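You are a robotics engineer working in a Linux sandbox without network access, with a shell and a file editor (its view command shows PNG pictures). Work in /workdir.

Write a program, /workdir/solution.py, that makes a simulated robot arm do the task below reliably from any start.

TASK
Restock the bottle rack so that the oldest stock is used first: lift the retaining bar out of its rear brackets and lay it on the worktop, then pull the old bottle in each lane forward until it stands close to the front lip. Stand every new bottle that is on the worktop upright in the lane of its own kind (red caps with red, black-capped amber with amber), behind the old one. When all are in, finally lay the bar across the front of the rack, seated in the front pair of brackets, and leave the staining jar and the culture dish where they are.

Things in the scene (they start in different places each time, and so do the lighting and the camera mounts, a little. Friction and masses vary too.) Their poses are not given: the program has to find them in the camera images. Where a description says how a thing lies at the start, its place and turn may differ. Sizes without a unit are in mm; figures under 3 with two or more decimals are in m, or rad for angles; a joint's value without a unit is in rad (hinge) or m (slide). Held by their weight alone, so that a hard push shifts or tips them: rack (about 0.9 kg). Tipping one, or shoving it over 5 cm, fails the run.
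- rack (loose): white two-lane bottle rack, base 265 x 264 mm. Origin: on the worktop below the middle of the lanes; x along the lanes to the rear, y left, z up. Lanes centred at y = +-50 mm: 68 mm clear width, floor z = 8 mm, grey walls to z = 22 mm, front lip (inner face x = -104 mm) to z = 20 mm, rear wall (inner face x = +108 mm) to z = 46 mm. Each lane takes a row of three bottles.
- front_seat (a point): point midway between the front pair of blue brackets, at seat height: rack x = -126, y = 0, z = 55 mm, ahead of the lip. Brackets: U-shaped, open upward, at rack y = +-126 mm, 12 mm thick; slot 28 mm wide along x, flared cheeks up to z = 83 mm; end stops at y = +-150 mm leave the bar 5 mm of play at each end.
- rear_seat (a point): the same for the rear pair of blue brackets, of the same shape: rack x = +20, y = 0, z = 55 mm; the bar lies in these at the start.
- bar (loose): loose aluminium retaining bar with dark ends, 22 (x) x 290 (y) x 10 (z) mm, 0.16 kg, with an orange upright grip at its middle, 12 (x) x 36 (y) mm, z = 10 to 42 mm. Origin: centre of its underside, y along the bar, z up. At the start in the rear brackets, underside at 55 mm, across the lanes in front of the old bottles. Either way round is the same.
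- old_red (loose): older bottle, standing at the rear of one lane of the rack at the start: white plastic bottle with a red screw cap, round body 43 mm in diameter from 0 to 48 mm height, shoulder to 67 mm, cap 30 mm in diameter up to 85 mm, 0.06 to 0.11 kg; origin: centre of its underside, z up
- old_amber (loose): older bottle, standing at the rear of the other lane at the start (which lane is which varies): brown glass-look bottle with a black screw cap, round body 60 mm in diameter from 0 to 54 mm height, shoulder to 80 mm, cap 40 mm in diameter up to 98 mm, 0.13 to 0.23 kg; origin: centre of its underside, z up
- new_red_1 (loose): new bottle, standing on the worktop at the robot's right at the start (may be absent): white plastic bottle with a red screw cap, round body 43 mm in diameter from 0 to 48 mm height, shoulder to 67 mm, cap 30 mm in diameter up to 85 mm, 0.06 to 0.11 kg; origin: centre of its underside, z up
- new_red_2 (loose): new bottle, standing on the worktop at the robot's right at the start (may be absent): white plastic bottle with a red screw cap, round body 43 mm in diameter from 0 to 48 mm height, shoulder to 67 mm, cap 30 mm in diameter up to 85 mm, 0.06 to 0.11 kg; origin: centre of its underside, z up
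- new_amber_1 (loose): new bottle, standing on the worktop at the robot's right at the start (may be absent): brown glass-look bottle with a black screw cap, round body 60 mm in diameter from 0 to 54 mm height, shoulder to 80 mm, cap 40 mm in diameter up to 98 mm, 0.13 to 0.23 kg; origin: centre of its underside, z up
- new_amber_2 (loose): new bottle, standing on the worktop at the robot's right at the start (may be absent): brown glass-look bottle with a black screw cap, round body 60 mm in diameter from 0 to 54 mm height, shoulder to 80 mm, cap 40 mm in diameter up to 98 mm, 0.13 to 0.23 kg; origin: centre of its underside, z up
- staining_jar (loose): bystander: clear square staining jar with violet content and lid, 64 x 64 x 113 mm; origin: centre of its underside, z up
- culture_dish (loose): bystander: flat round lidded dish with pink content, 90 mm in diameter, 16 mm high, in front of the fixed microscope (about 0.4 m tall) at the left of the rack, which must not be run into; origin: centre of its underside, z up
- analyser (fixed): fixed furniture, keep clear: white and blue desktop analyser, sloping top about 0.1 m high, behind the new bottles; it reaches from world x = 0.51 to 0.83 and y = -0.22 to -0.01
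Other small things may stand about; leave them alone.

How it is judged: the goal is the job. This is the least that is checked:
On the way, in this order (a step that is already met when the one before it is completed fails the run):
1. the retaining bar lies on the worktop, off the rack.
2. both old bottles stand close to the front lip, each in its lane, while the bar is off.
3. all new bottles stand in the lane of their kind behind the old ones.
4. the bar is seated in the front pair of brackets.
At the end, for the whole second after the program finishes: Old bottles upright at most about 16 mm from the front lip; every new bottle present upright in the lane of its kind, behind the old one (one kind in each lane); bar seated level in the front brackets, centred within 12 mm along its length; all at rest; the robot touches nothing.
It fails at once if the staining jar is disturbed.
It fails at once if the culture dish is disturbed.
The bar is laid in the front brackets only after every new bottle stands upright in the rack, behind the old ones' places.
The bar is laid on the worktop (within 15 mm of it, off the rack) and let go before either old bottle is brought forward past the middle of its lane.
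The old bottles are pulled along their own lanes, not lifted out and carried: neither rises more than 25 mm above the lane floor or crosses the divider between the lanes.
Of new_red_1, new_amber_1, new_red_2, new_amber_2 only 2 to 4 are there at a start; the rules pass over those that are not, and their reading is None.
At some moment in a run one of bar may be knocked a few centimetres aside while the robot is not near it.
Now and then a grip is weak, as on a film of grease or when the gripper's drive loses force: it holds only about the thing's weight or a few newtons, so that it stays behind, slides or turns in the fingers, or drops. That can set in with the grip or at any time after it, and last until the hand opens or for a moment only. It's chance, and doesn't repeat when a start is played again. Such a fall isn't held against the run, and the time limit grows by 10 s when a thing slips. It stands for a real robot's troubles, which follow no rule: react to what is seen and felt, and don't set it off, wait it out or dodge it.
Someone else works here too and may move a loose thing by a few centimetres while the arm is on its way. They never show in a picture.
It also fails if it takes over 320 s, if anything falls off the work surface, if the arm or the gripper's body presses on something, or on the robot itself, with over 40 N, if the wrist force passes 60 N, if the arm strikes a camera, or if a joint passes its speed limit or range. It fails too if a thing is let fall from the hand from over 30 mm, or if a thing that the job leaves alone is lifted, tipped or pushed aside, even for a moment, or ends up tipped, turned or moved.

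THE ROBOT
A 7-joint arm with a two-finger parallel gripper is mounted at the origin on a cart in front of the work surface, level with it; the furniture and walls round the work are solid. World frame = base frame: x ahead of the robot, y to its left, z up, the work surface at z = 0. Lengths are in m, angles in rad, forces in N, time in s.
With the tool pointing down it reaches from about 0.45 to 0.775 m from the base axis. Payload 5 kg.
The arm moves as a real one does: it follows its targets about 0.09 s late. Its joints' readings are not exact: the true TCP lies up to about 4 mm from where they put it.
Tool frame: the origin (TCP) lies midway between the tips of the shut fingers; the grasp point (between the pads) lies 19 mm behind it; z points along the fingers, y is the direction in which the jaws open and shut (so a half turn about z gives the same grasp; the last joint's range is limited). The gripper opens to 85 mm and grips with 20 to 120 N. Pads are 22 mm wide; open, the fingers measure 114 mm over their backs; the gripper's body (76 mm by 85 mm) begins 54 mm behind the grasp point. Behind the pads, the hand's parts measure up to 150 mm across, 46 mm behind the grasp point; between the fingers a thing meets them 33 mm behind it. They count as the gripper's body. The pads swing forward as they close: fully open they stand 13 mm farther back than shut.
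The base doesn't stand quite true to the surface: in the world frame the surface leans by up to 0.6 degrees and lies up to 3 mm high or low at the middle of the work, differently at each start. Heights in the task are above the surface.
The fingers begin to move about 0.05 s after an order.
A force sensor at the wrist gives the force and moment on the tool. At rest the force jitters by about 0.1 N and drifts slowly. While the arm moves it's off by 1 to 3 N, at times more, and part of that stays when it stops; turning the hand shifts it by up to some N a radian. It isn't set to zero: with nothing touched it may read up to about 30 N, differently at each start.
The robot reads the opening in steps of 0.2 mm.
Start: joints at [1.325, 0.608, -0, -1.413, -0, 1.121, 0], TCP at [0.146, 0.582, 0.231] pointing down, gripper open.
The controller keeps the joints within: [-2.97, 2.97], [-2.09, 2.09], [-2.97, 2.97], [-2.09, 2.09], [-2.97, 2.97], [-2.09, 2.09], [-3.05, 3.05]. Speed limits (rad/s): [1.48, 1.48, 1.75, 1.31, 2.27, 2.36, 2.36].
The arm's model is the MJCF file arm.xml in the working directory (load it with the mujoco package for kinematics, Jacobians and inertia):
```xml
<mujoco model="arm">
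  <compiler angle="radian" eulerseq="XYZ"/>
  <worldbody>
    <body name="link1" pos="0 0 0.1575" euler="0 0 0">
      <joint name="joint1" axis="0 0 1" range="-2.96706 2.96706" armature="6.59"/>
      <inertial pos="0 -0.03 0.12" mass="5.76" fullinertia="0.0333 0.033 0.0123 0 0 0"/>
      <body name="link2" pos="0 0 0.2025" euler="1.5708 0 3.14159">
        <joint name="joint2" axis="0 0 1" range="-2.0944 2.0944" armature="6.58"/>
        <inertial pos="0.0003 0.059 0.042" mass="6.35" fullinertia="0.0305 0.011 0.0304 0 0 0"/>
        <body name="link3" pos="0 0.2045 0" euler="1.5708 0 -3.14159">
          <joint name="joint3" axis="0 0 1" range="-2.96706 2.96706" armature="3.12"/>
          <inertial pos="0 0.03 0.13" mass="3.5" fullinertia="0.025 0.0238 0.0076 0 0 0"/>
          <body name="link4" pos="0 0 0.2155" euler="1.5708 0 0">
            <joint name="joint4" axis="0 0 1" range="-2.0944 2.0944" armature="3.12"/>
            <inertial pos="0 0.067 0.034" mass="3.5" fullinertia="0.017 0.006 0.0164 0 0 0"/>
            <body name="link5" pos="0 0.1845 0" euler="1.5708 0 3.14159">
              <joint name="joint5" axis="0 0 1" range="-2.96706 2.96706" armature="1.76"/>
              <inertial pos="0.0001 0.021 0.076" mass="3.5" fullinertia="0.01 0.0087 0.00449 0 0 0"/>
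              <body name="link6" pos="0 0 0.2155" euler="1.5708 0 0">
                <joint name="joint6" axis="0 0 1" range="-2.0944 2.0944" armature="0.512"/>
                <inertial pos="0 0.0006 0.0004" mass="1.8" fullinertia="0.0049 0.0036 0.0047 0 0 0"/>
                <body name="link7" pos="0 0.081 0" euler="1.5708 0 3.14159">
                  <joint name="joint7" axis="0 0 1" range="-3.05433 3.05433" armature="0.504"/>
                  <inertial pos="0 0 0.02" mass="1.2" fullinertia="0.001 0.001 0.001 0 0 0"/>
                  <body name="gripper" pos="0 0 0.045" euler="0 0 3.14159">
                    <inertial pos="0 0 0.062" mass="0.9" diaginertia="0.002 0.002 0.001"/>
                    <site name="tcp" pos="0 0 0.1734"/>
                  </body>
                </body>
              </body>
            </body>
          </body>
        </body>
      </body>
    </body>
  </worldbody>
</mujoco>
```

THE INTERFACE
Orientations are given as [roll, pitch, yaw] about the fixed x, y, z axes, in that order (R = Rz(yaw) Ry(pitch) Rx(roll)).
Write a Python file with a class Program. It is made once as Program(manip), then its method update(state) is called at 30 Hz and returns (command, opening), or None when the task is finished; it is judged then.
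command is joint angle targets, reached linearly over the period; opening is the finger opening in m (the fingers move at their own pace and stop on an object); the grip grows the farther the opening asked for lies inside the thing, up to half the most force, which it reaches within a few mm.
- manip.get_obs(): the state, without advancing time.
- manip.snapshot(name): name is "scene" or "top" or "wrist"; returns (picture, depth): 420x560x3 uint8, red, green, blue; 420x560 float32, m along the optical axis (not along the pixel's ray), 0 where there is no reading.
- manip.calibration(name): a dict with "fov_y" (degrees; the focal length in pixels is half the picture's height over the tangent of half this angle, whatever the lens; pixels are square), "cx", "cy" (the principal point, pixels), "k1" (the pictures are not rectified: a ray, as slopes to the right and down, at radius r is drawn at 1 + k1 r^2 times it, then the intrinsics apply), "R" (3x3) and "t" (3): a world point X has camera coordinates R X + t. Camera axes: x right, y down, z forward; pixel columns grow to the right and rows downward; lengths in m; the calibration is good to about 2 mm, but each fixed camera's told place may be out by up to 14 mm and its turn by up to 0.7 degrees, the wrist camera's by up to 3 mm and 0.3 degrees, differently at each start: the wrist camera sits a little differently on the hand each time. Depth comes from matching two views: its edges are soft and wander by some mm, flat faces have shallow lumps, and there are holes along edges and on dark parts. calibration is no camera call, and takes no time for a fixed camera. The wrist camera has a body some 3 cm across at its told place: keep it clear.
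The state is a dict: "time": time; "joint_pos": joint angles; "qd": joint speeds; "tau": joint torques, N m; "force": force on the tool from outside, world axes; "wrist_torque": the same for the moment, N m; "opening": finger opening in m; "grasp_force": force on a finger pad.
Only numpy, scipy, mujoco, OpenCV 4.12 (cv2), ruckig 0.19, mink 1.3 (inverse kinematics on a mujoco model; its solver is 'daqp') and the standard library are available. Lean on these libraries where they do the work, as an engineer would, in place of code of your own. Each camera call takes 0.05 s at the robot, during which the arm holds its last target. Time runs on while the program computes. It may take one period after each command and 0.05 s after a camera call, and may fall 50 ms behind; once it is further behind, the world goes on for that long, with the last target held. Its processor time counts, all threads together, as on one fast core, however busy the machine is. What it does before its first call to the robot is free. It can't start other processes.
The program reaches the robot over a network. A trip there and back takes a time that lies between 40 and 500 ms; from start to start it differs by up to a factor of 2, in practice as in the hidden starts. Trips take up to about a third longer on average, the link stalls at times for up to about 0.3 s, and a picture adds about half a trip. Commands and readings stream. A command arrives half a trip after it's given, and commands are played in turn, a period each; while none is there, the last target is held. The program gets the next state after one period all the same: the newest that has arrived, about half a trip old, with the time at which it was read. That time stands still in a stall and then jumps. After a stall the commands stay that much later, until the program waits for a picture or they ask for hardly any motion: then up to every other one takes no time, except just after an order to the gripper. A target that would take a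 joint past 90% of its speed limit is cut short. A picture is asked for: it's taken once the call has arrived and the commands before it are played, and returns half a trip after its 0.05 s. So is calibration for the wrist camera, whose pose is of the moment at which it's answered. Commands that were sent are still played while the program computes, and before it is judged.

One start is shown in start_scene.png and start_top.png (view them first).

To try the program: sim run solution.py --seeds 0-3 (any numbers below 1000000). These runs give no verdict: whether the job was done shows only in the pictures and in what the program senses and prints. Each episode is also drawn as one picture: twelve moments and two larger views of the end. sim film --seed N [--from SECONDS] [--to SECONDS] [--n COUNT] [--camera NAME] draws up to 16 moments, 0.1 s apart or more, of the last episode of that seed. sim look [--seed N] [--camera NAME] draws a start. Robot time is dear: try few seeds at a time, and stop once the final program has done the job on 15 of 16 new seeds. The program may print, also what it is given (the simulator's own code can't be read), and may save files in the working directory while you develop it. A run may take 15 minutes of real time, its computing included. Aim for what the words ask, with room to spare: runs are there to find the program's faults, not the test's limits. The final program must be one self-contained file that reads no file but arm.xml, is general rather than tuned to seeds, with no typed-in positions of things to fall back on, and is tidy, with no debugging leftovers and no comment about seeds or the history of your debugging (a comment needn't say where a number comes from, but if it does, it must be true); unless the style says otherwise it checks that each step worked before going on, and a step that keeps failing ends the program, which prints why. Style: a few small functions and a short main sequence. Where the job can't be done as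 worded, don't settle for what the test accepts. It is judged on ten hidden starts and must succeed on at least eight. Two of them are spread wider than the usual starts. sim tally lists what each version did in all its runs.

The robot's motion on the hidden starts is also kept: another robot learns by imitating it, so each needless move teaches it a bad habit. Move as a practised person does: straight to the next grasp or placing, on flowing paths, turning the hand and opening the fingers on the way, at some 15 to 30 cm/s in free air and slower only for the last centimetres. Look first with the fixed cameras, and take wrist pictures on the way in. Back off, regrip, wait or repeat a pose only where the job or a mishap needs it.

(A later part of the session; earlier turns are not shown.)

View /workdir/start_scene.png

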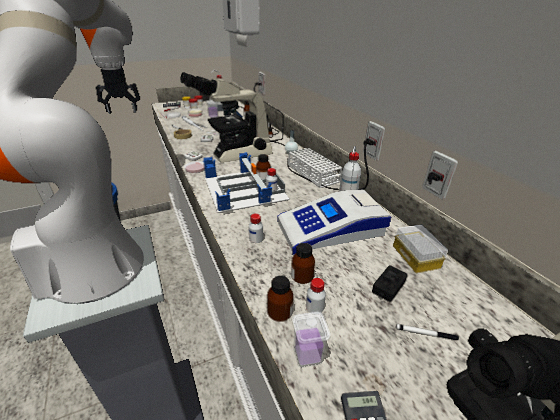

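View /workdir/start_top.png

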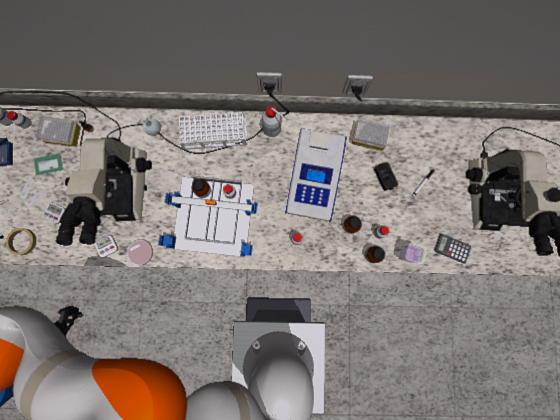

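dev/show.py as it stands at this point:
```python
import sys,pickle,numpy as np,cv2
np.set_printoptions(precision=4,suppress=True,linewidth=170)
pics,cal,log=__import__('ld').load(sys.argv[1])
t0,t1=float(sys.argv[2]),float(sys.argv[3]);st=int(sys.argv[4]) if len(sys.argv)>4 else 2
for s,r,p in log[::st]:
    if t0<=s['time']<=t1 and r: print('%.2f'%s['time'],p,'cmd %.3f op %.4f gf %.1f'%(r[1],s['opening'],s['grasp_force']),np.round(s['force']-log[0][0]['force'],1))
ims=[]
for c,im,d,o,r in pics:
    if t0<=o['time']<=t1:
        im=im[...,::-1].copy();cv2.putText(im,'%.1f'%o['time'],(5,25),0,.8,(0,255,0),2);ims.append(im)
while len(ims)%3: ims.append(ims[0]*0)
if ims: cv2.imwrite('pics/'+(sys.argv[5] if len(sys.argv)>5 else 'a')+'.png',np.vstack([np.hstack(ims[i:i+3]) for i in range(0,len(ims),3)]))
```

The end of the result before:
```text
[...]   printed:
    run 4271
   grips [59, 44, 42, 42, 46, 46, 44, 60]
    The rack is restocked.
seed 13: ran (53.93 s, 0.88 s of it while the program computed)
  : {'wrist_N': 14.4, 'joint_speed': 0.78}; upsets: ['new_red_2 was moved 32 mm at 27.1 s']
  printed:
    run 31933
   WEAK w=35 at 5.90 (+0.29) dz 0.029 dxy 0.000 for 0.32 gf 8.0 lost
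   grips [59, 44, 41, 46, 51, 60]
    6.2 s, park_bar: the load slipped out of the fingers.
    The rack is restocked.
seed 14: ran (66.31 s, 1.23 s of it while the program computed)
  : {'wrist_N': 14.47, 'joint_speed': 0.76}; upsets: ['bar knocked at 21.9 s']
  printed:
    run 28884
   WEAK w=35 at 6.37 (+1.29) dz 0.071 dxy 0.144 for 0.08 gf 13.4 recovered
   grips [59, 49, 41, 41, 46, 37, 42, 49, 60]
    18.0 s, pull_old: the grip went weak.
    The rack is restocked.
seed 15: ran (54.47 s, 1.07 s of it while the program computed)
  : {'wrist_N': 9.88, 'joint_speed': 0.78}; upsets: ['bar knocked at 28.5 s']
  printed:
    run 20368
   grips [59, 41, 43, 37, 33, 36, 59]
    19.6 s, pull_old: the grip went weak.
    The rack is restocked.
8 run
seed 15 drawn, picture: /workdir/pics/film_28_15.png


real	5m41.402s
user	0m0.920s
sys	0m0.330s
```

```bash
cd /workdir; python dev/show.py 2815 3.5 16 4 a | cut -c1-105;  python dev/show.py 6624 24.8 25.7 1 c; python dev/show.py 31933 5.4 6.4 1 c;python dev/show.py 28884 17.7 18.6 1 c
```

View /workdir/pics/a.png

View /workdir/pics/film_28_12.png

```text
3.70 [ 0.5532  0.2391  0.17   -0.1455  0.    ] cmd 0.062 op 0.0621 gf 0.0 [-0.7  0.4  0.1]
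3.72 [ 0.5676  0.2309  0.17   -0.1651  0.    ] cmd 0.062 op 0.0621 gf 0.0 [-0.6  0.4 -0.1]
3.97 [ 0.585   0.2209  0.17   -0.1887  0.    ] cmd 0.062 op 0.0621 gf 0.0 [-0.5  0.5  0.1]
4.11 [ 0.6023  0.2109  0.17   -0.2124  0.    ] cmd 0.062 op 0.0621 gf 0.0 [-2.4  0.7 -0.1]
4.23 [ 0.6195  0.2011  0.17   -0.2358  0.    ] cmd 0.062 op 0.0621 gf 0.0 [-1.5  1.9 -0.9]
4.37 [ 0.6315  0.1942  0.1689 -0.2522  0.    ] cmd 0.062 op 0.0621 gf 0.0 [ 1.5  0.5 -0.3]
4.49 [ 0.6335  0.193   0.1574 -0.2548  0.    ] cmd 0.062 op 0.0621 gf 0.0 [-0.4  0.4  0.3]
4.63 [ 0.6335  0.193   0.1306 -0.2548  0.    ] cmd 0.062 op 0.0621 gf 0.0 [-1.8  1.   0.7]
4.77 [ 0.6335  0.193   0.0967 -0.2548  0.    ] cmd 0.062 op 0.0621 gf 0.0 [-0.3  0.9  0.4]
4.89 [ 0.6335  0.193   0.0699 -0.2548  0.    ] cmd 0.062 op 0.0621 gf 0.0 [-0.2  0.2  2.1]
5.03 [ 0.6335  0.193   0.0582 -0.2548  0.    ] cmd 0.062 op 0.0621 gf 0.0 [-0.3 -1.3  2.1]
5.17 [ 0.6335  0.193   0.0531 -0.2548  0.    ] cmd 0.062 op 0.0621 gf 0.0 [0.  1.5 0.6]
5.30 [ 0.6335  0.193   0.0481 -0.2548  0.    ] cmd 0.062 op 0.0621 gf 0.0 [-0.9 -0.1 -1.2]
5.43 [ 0.6335  0.193   0.0472 -0.2548  0.    ] cmd 0.033 op 0.0621 gf 1.1 [-0.2 -0.1  2.2]
5.57 [ 0.6335  0.193   0.0472 -0.2548  0.    ] cmd 0.033 op 0.0621 gf 1.5 [ 0.2 -0.7  4.2]
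5.69 [ 0.6335  0.193   0.0472 -0.2548  0.    ] cmd 0.033 op 0.0621 gf 6.8 [ 0.5 -7.3 16.4]
5.84 [ 0.6335  0.193   0.0472 -0.2548  0.    ] cmd 0.033 op 0.0550 gf 2.5 [ 0.5 -5.   5.2]
5.97 [ 0.6335  0.193   0.0482 -0.2548  0.    ] cmd 0.066 op 0.0461 gf 48.2 [-3.9 -4.9 23.7]
6.10 [ 0.6335  0.193   0.0593 -0.2548  0.    ] cmd 0.066 op 0.0461 gf 48.3 [-4.  -5.  23.7]
6.22 [ 0.6335  0.193   0.0856 -0.2548  0.    ] cmd 0.066 op 0.0461 gf 48.3 [-3.8 -4.9 23.5]
6.36 [ 0.6335  0.193   0.1185 -0.2548  0.    ] cmd 0.066 op 0.0603 gf 0.0 [-0.5  0.1 -0.7]
6.50 [ 0.6335  0.193   0.144  -0.2548  0.    ] cmd 0.066 op 0.0659 gf 0.0 [-2.1  0.7 -2.8]
6.63 [ 0.6335  0.193   0.1542 -0.2548  0.    ] cmd 0.066 op 0.0659 gf 0.0 [-1.   1.7 -1.3]
6.76 [ 0.6335  0.193   0.155  -0.2546  0.    ] cmd 0.062 op 0.0659 gf 0.0 [0.2 2.2 0.5]
7.38 [ 0.6343  0.1942  0.155  -0.2321  0.    ] cmd 0.062 op 0.0659 gf 0.0 [-0.7  0.6  0.2]
7.51 [ 0.6368  0.1973  0.155  -0.1675  0.    ] cmd 0.062 op 0.0621 gf 0.0 [-1.2  0.8  0.2]
7.64 [ 0.6385  0.1996  0.1521 -0.1217  0.    ] cmd 0.062 op 0.0621 gf 0.0 [-0.7  0.5  0.6]
7.77 [ 0.6387  0.1998  0.1359 -0.1176  0.    ] cmd 0.062 op 0.0621 gf 0.0 [-0.5 -0.4  1.1]
7.90 [ 0.6387  0.1998  0.1077 -0.1176  0.    ] cmd 0.062 op 0.0621 gf 0.0 [-1.6 -0.   2. ]
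8.03 [ 0.6387  0.1998  0.0804 -0.1176  0.    ] cmd 0.062 op 0.0621 gf 0.0 [-1.6 -0.5  1.1]
8.18 [ 0.6387  0.1998  0.0663 -0.1176  0.    ] cmd 0.062 op 0.0621 gf 0.0 [-0.1  0.3 -0.2]
8.30 [ 0.6387  0.1998  0.0612 -0.1176  0.    ] cmd 0.062 op 0.0621 gf 0.0 [-0.1  0.  -1.5]
8.43 [ 0.6387  0.1998  0.0559 -0.1176  0.    ] cmd 0.062 op 0.0621 gf 0.0 [-1.5  0.3 -1.1]
8.57 [ 0.6387  0.1998  0.0543 -0.1176  0.    ] cmd 0.062 op 0.0621 gf 0.0 [-0.8 -0.  -0.2]
8.71 [ 0.6387  0.1998  0.0543 -0.1176  0.    ] cmd 0.033 op 0.0621 gf 0.0 [-1.1  0.6 -0.4]
8.85 [ 0.6387  0.1998  0.0543 -0.1176  0.    ] cmd 0.033 op 0.0562 gf 0.0 [-0.8  0.4  0.1]
8.97 [ 0.6387  0.1998  0.0543 -0.1176  0.    ] cmd 0.033 op 0.0389 gf 3.4 [ 2.2 -1.2  2.6]
9.11 [ 0.6387  0.1998  0.0543 -0.1176  0.    ] cmd 0.033 op 0.0330 gf 1.1 [ 0.3 -1.5  1.7]
9.23 [ 0.6387  0.1998  0.0543 -0.1176  0.    ] cmd 0.033 op 0.0330 gf 1.1 [ 0.2 -1.4  1.7]
9.37 [ 0.6387  0.1998  0.0543 -0.1176  0.    ] cmd 0.033 op 0.0330 gf 1.1 [ 0.1 -1.5  2. ]
9.51 [ 0.6387  0.1998  0.0543 -0.1176  0.    ] cmd 0.033 op 0.0330 gf 1.1 [ 0.3 -1.5  1.9]
9.64 [ 0.6387  0.1998  0.0543 -0.1176  0.    ] cmd 0.033 op 0.0330 gf 1.1 [ 0.3 -1.4  1.9]
9.78 [ 0.6387  0.1998  0.0543 -0.1176  0.    ] cmd 0.033 op 0.0330 gf 1.1 [ 0.2 -1.4  1.8]
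9.91 [ 0.6387  0.1998  0.0543 -0.1176  0.    ] cmd 0.033 op 0.0330 gf 1.1 [ 0.3 -1.5  1.7]
10.03 [ 0.6387  0.1998  0.0543 -0.1176  0.    ] cmd 0.033 op 0.0330 gf 1.1 [ 0.2 -1.5  1.8]
10.17 [ 0.6387  0.1998  0.0543 -0.1176  0.    ] cmd 0.033 op 0.0330 gf 1.1 [ 0.2 -1.5  1.8]
10.32 [ 0.6387  0.1998  0.0543 -0.1176  0.    ] cmd 0.033 op 0.0330 gf 1.1 [ 0.3 -1.4  1.8]
10.44 [ 0.6387  0.1998  0.0543 -0.1176  0.    ] cmd 0.033 op 0.0330 gf 1.1 [ 0.4 -1.4  1.9]
10.57 [ 0.6387  0.1998  0.0543 -0.1176  0.    ] cmd 0.033 op 0.0330 gf 1.1 [ 0.3 -1.3  1.8]
10.71 [ 0.6387  0.1998  0.0567 -0.1176  0.    ] cmd 0.066 op 0.0330 gf 1.1 [ 0.2 -1.4  1.8]
10.84 [ 0.6387  0.1998  0.0717 -0.1176  0.    ] cmd 0.066 op 0.0378 gf 0.0 [-0.7  0.4 -0. ]
10.97 [ 0.6387  0.1998  0.1004 -0.1176  0.    ] cmd 0.066 op 0.0573 gf 0.0 [ 0.4  0.7 -1.9]
11.10 [ 0.6387  0.1998  0.131  -0.1176  0.    ] cmd 0.066 op 0.0659 gf 0.0 [-1.5  0.3 -2.4]
11.23 [ 0.6387  0.1998  0.1502 -0.1176  0.    ] cmd 0.066 op 0.0659 gf 0.0 [-0.8 -0.1 -0. ]
11.38 [ 0.6387  0.1998  0.155  -0.1176  0.    ] cmd 0.066 op 0.0659 gf 0.0 [-1.5  0.5  2.1]
11.75 [ 0.6386  0.1998  0.155  -0.1191  0.    ] cmd 0.062 op 0.0659 gf 0.0 [-0.3  0.4  0.1]
11.88 [ 0.6363  0.201   0.155  -0.1568  0.    ] cmd 0.062 op 0.0659 gf 0.0 [-0.5  0.5  0.1]
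12.01 [ 0.6306  0.204   0.155  -0.2488  0.    ] cmd 0.062 op 0.0621 gf 0.0 [-0.2  0.8  0.6]
12.15 [ 0.6245  0.2072  0.155  -0.3475  0.    ] cmd 0.062 op 0.0621 gf 0.0 [-0.1  0.9  1.6]
12.28 [ 0.6206  0.2092  0.1537 -0.4109  0.    ] cmd 0.062 op 0.0621 gf 0.0 [-0.7  0.2  0.8]
12.39 [ 0.6201  0.2095  0.1414 -0.4193  0.    ] cmd 0.062 op 0.0621 gf 0.0 [-0.6  0.2  0.4]
12.56 [ 0.6201  0.2095  0.115  -0.4193  0.    ] cmd 0.062 op 0.0621 gf 0.0 [-1.6  0.3  2.2]
12.68 [ 0.6201  0.2095  0.0856 -0.4193  0.    ] cmd 0.062 op 0.0621 gf 0.0 [-1.1  0.5  1.2]
12.79 [ 0.6201  0.2095  0.0666 -0.4193  0.    ] cmd 0.062 op 0.0621 gf 0.0 [1.2 0.5 0.4]
12.95 [ 0.6201  0.2095  0.0605 -0.4193  0.    ] cmd 0.062 op 0.0621 gf 0.4 [-1.1 -0.6 -0.5]
13.08 [ 0.6201  0.2095  0.0603 -0.4193  0.    ] cmd 0.066 op 0.0621 gf 23.4 [ -9.1 -17.7  60.1]
13.22 [ 0.6201  0.2095  0.0714 -0.4193  0.    ] cmd 0.066 op 0.0635 gf 1.0 [ 0.8 -0.8  1.4]
13.36 [ 0.6201  0.2095  0.0972 -0.4193  0.    ] cmd 0.066 op 0.0661 gf 0.3 [-0.4  0.3 -0.6]
13.48 [ 0.6201  0.2095  0.1275 -0.4193  0.    ] cmd 0.066 op 0.0661 gf 0.0 [-1.1 -0.5 -1.6]
13.61 [ 0.6201  0.2095  0.1486 -0.4193  0.    ] cmd 0.066 op 0.0661 gf 0.0 [-1.3  1.3 -1. ]
13.74 [ 0.6201  0.2095  0.1549 -0.4193  0.    ] cmd 0.066 op 0.0661 gf 0.0 [-1.2  0.8  1.3]
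14.18 [ 0.6201  0.2098  0.1547 -0.4189  0.    ] cmd 0.062 op 0.0661 gf 0.0 [-0.5  0.7  0.3]
14.31 [ 0.6214  0.2136  0.1471 -0.4127  0.    ] cmd 0.062 op 0.0661 gf 0.0 [-0.4  0.8  0.3]
14.43 [ 0.6217  0.2148  0.1246 -0.4107  0.    ] cmd 0.062 op 0.0621 gf 0.0 [-1.   0.4  1. ]
14.57 [ 0.6217  0.2148  0.0945 -0.4107  0.    ] cmd 0.062 op 0.0621 gf 0.0 [0.3 0.2 2.1]
14.72 [ 0.6217  0.2148  0.0708 -0.4107  0.    ] cmd 0.062 op 0.0621 gf 0.0 [-0.9  3.4  0.2]
14.85 [ 0.6217  0.2148  0.0616 -0.4107  0.    ] cmd 0.062 op 0.0621 gf 0.3 [-1.   2.9 -0. ]
14.97 [ 0.6217  0.2148  0.0579 -0.4107  0.    ] cmd 0.066 op 0.0621 gf 14.4 [  0.5 -13.6  33.4]
15.10 [ 0.6217  0.2148  0.0625 -0.4107  0.    ] cmd 0.066 op 0.0621 gf 8.2 [ 0.4 -9.4 18.6]
15.11 [ 0.6217  0.2148  0.0815 -0.4107  0.    ] cmd 0.066 op 0.0621 gf 8.8 [-0.  -9.6 19. ]
15.36 [ 0.6217  0.2148  0.1115 -0.4107  0.    ] cmd 0.066 op 0.0661 gf 0.5 [-0.7 -0.2  0.8]
15.51 [ 0.6217  0.2148  0.1392 -0.4107  0.    ] cmd 0.066 op 0.0661 gf 0.0 [-1.1  0.4 -2.5]
15.64 [ 0.6217  0.2148  0.1531 -0.4107  0.    ] cmd 0.066 op 0.0661 gf 0.0 [1.9 1.9 1. ]
15.78 [ 0.6217  0.2148  0.155  -0.4107  0.    ] cmd 0.066 op 0.0661 gf 0.0 [-0.3 -1.   2.2]
24.82 [ 0.3973 -0.1557  0.0714  0.0874  0.    ] cmd 0.027 op 0.0501 gf 0.0 [-0.7  1.6 -0.1]
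24.87 [ 0.3973 -0.1557  0.0714  0.0874  0.    ] cmd 0.027 op 0.0440 gf 0.0 [-0.7  1.9  0. ]
24.89 [ 0.3973 -0.1557  0.0714  0.0874  0.    ] cmd 0.027 op 0.0403 gf 0.0 [-0.5  1.8 -0.2]
24.93 [ 0.3973 -0.1557  0.0714  0.0874  0.    ] cmd 0.027 op 0.0352 gf 0.0 [-0.5  1.8 -0. ]
24.96 [ 0.3973 -0.1557  0.0714  0.0874  0.    ] cmd 0.027 op 0.0302 gf 1.3 [-0.6  1.8  0.5]
24.98 [ 0.3973 -0.1557  0.0715  0.0874  0.    ] cmd 0.027 op 0.0283 gf 46.0 [ 0.2  4.4 18.2]
25.02 [ 0.3973 -0.1557  0.0717  0.0874  0.    ] cmd 0.027 op 0.0280 gf 49.7 [-1.1  3.9 12.4]
25.05 [ 0.3973 -0.1557  0.0724  0.0874  0.    ] cmd 0.027 op 0.0280 gf 49.8 [-1.2  3.6 11.7]
25.09 [ 0.3973 -0.1557  0.0738  0.0874  0.    ] cmd 0.027 op 0.0280 gf 49.8 [-1.2  3.6 11.6]
25.12 [ 0.3973 -0.1557  0.076   0.0874  0.    ] cmd 0.027 op 0.0280 gf 49.8 [-1.2  3.6 11.5]
25.13 [ 0.3973 -0.1557  0.0793  0.0874  0.    ] cmd 0.027 op 0.0280 gf 49.8 [-1.1  3.6 11.6]
25.19 [ 0.3973 -0.1557  0.0835  0.0874  0.    ] cmd 0.027 op 0.0280 gf 48.6 [-0.7  2.2  3.5]
25.22 [ 0.3973 -0.1557  0.0888  0.0874  0.    ] cmd 0.027 op 0.0280 gf 48.5 [-0.7  2.   3. ]
25.26 [ 0.3973 -0.1557  0.095   0.0874  0.    ] cmd 0.027 op 0.0291 gf 18.3 [-0.2  2.1 -0.5]
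25.29 [ 0.3973 -0.1557  0.1023  0.0874  0.    ] cmd 0.027 op 0.0294 gf 12.0 [-0.2  1.9 -1.1]
25.32 [ 0.3973 -0.1557  0.1103  0.0874  0.    ] cmd 0.027 op 0.0294 gf 10.2 [-0.1  2.  -1.3]
25.36 [ 0.3973 -0.1557  0.1189  0.0874  0.    ] cmd 0.027 op 0.0294 gf 4.7 [ 0.4  1.6 -1.9]
25.38 [ 0.3973 -0.1557  0.1278  0.0874  0.    ] cmd 0.027 op 0.0294 gf 4.0 [ 0.   1.9 -1.6]
25.40 [ 0.3973 -0.1557  0.1369  0.0874  0.    ] cmd 0.027 op 0.0294 gf 3.5 [ 0.3  1.9 -2.4]
25.44 [ 0.3973 -0.1557  0.1459  0.0874  0.    ] cmd 0.027 op 0.0290 gf 5.6 [ 0.7  2.1 -2.1]
25.49 [ 0.3973 -0.1557  0.1459  0.0874  0.    ] cmd 0.066 op 0.0272 gf 0.0 [ 0.4  3.3 -3.2]
25.52 [ 0.3973 -0.1557  0.1462  0.0874  0.    ] cmd 0.066 op 0.0270 gf 0.0 [-0.3  4.3 -3. ]
25.56 [ 0.3973 -0.1557  0.1469  0.0874  0.    ] cmd 0.066 op 0.0270 gf 0.0 [ 0.1  1.3 -2.5]
25.59 [ 0.3973 -0.1557  0.1481  0.0874  0.    ] cmd 0.066 op 0.0270 gf 0.0 [-0.5  2.1 -3. ]
25.62 [ 0.3973 -0.1557  0.1497  0.0874  0.    ] cmd 0.066 op 0.0270 gf 0.0 [ 0.   3.7 -1.1]
25.63 [ 0.3973 -0.1557  0.1513  0.0874  0.    ] cmd 0.066 op 0.0270 gf 0.0 [-0.1  3.2  0.3]
25.68 [ 0.3973 -0.1557  0.1529  0.0874  0.    ] cmd 0.066 op 0.0270 gf 0.0 [0.3 2.  2.6]
5.41 [ 0.5789  0.2794  0.0728 -0.0709  0.    ] cmd 0.033 op 0.0614 gf 0.0 [ 0.8  1.  -0.6]
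5.44 [ 0.5789  0.2794  0.0728 -0.0709  0.    ] cmd 0.033 op 0.0573 gf 0.0 [ 0.8  1.3 -0.3]
5.47 [ 0.5789  0.2794  0.0728 -0.0709  0.    ] cmd 0.033 op 0.0525 gf 0.0 [ 0.8  1.3 -0. ]
5.51 [ 0.5789  0.2794  0.0728 -0.0709  0.    ] cmd 0.033 op 0.0475 gf 0.0 [1.  1.1 0. ]
5.53 [ 0.5789  0.2794  0.0728 -0.0709  0.    ] cmd 0.033 op 0.0438 gf 0.0 [1.  1.1 0.1]
5.57 [ 0.5789  0.2794  0.0728 -0.0709  0.    ] cmd 0.033 op 0.0389 gf 0.0 [1. 1. 0.]
5.61 [ 0.5789  0.2794  0.0729 -0.0709  0.    ] cmd 0.033 op 0.0347 gf 59.8 [2.9 2.2 4.8]
5.63 [ 0.5789  0.2794  0.0731 -0.0709  0.    ] cmd 0.033 op 0.0347 gf 59.8 [0.7 1.  4.7]
5.67 [ 0.5789  0.2794  0.0738 -0.0709  0.    ] cmd 0.033 op 0.0347 gf 60.1 [0.8 0.8 6.8]
5.71 [ 0.5789  0.2794  0.0752 -0.0709  0.    ] cmd 0.033 op 0.0347 gf 60.1 [0.8 0.7 6.7]
5.74 [ 0.5789  0.2794  0.0775 -0.0709  0.    ] cmd 0.033 op 0.0347 gf 60.1 [0.7 0.6 6.8]
5.78 [ 0.5789  0.2794  0.0807 -0.0709  0.    ] cmd 0.033 op 0.0347 gf 60.1 [0.8 0.8 6.7]
5.81 [ 0.5789  0.2794  0.0849 -0.0709  0.    ] cmd 0.033 op 0.0347 gf 60.0 [0.8 0.9 6.3]
5.84 [ 0.5789  0.2794  0.09   -0.0709  0.    ] cmd 0.033 op 0.0347 gf 60.0 [0.9 0.7 6.4]
5.88 [ 0.5789  0.2794  0.0957 -0.0709  0.    ] cmd 0.033 op 0.0355 gf 20.3 [ 1.   1.2 -1. ]
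5.90 [ 0.5789  0.2794  0.1018 -0.0709  0.    ] cmd 0.033 op 0.0357 gf 12.4 [ 0.6  1.2 -0.6]
5.93 [ 0.5789  0.2794  0.1081 -0.0709  0.    ] cmd 0.033 op 0.0358 gf 9.6 [ 1.1  1.3 -1.1]
5.97 [ 0.5789  0.2794  0.1144 -0.0709  0.    ] cmd 0.033 op 0.0358 gf 8.9 [ 1.1  1.5 -1.2]
5.99 [ 0.5789  0.2794  0.1204 -0.0709  0.    ] cmd 0.033 op 0.0358 gf 8.7 [ 1.2  1.7 -0.9]
6.03 [ 0.5793  0.2793  0.1258 -0.0709  0.    ] cmd 0.033 op 0.0358 gf 8.3 [ 0.9  1.3 -1.6]
6.05 [ 0.5802  0.2792  0.1306 -0.0709  0.    ] cmd 0.033 op 0.0358 gf 7.8 [ 1.4  1.  -1.5]
6.08 [ 0.5818  0.2791  0.1345 -0.0709  0.    ] cmd 0.033 op 0.0358 gf 7.0 [ 1.7  1.7 -2.3]
6.14 [ 0.5843  0.2788  0.1374 -0.0708  0.    ] cmd 0.033 op 0.0358 gf 5.0 [ 2.2  1.2 -2.1]
6.17 [ 0.5878  0.2784  0.1392 -0.0708  0.    ] cmd 0.033 op 0.0357 gf 3.8 [ 1.9  1.9 -0.9]
6.22 [ 0.5924  0.278   0.1403 -0.0707  0.    ] cmd 0.033 op 0.0334 gf 0.0 [1.8 0.3 2.2]
6.25 [ 0.5924  0.278   0.1404 -0.0707  0.    ] cmd 0.066 op 0.0331 gf 0.0 [2.  1.1 0.5]
6.28 [ 0.5924  0.278   0.1406 -0.0707  0.    ] cmd 0.066 op 0.0330 gf 0.0 [2.2 1.6 0.6]
6.31 [ 0.5924  0.278   0.1413 -0.0707  0.    ] cmd 0.066 op 0.0330 gf 0.0 [0.6 1.7 0.6]
6.34 [ 0.5924  0.278   0.1427 -0.0707  0.    ] cmd 0.066 op 0.0330 gf 0.0 [0.5 1.1 0.9]
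6.38 [ 0.5924  0.278   0.1445 -0.0707  0.    ] cmd 0.066 op 0.0330 gf 0.0 [0.7 0.9 1.6]
17.73 [0.5852 0.1542 0.0937 0.1135 0.    ] cmd 0.066 op 0.0389 gf 13.9 [-0.2  1.2 -0.7]
17.76 [0.5852 0.1542 0.0937 0.1135 0.    ] cmd 0.066 op 0.0392 gf 8.5 [-0.3  0.9 -0.5]
17.78 [0.5852 0.1542 0.0937 0.1135 0.    ] cmd 0.066 op 0.0394 gf 7.2 [-0.3  0.7 -1. ]
17.83 [0.5852 0.1542 0.0937 0.1135 0.    ] cmd 0.066 op 0.0394 gf 6.3 [-0.8  0.6 -0.7]
17.86 [0.5852 0.1542 0.0937 0.1135 0.    ] cmd 0.066 op 0.0394 gf 6.0 [-0.6  0.5 -0.9]
17.88 [0.5852 0.1542 0.0937 0.1135 0.    ] cmd 0.066 op 0.0394 gf 5.6 [-0.7  0.5 -0.6]
17.92 [0.5852 0.1542 0.0937 0.1135 0.    ] cmd 0.066 op 0.0394 gf 5.1 [-0.   0.5  0.2]
17.95 [0.5852 0.1542 0.0937 0.1135 0.    ] cmd 0.066 op 0.0394 gf 4.8 [0.1 0.2 0.3]
17.99 [0.5852 0.1542 0.0938 0.1135 0.    ] cmd 0.066 op 0.0429 gf 0.0 [-0.8  0.5  0.2]
18.03 [0.5852 0.1542 0.094  0.1135 0.    ] cmd 0.066 op 0.0488 gf 0.0 [-0.3  0.3 -0.3]
18.07 [0.5852 0.1542 0.0947 0.1135 0.    ] cmd 0.066 op 0.0538 gf 0.0 [-0.1  0.4 -0.1]
18.08 [0.5852 0.1542 0.0961 0.1135 0.    ] cmd 0.066 op 0.0562 gf 0.0 [-0.1  0.5 -0.2]
18.12 [0.5852 0.1542 0.0984 0.1135 0.    ] cmd 0.066 op 0.0622 gf 0.0 [-0.1  0.4 -0.2]
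18.16 [0.5852 0.1542 0.1016 0.1135 0.    ] cmd 0.066 op 0.0656 gf 0.0 [-0.2  0.3 -0.1]
18.19 [0.5852 0.1542 0.1058 0.1135 0.    ] cmd 0.066 op 0.0659 gf 0.0 [-0.2  0.3 -0.3]
18.23 [0.5852 0.1542 0.1108 0.1135 0.    ] cmd 0.066 op 0.0659 gf 0.0 [-0.1  0.3 -0.3]
18.26 [0.5852 0.1542 0.1162 0.1135 0.    ] cmd 0.066 op 0.0659 gf 0.0 [-0.4  0.4 -0.6]
18.30 [0.5852 0.1542 0.122  0.1135 0.    ] cmd 0.066 op 0.0659 gf 0.0 [-0.5  0.1 -0.8]
18.32 [0.5852 0.1542 0.1279 0.1135 0.    ] cmd 0.066 op 0.0659 gf 0.0 [-0.5 -0.  -1.6]
18.37 [0.5852 0.1542 0.1337 0.1135 0.    ] cmd 0.066 op 0.0659 gf 0.0 [-0.7 -0.1 -2. ]
18.39 [0.5852 0.1542 0.1391 0.1135 0.    ] cmd 0.066 op 0.0659 gf 0.0 [-0.2  0.3 -2.4]
18.43 [0.5852 0.1542 0.1439 0.1135 0.    ] cmd 0.066 op 0.0659 gf 0.0 [-0.4 -0.1 -2.2]
18.45 [0.5852 0.1542 0.1479 0.1135 0.    ] cmd 0.066 op 0.0659 gf 0.0 [ 0.4 -0.4 -2.4]
18.49 [0.5852 0.1542 0.1509 0.1135 0.    ] cmd 0.066 op 0.0659 gf 0.0 [ 0.1  0.8 -1.5]
18.52 [0.5852 0.1542 0.153  0.1135 0.    ] cmd 0.066 op 0.0659 gf 0.0 [-0.1  0.4 -0.8]
18.56 [0.5852 0.1542 0.1542 0.1135 0.    ] cmd 0.066 op 0.0659 gf 0.0 [-1.1  1.4 -1.8]
18.58 [0.5852 0.1542 0.1548 0.1135 0.    ] cmd 0.066 op 0.0659 gf 0.0 [-1.   0.9 -1.2]
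```

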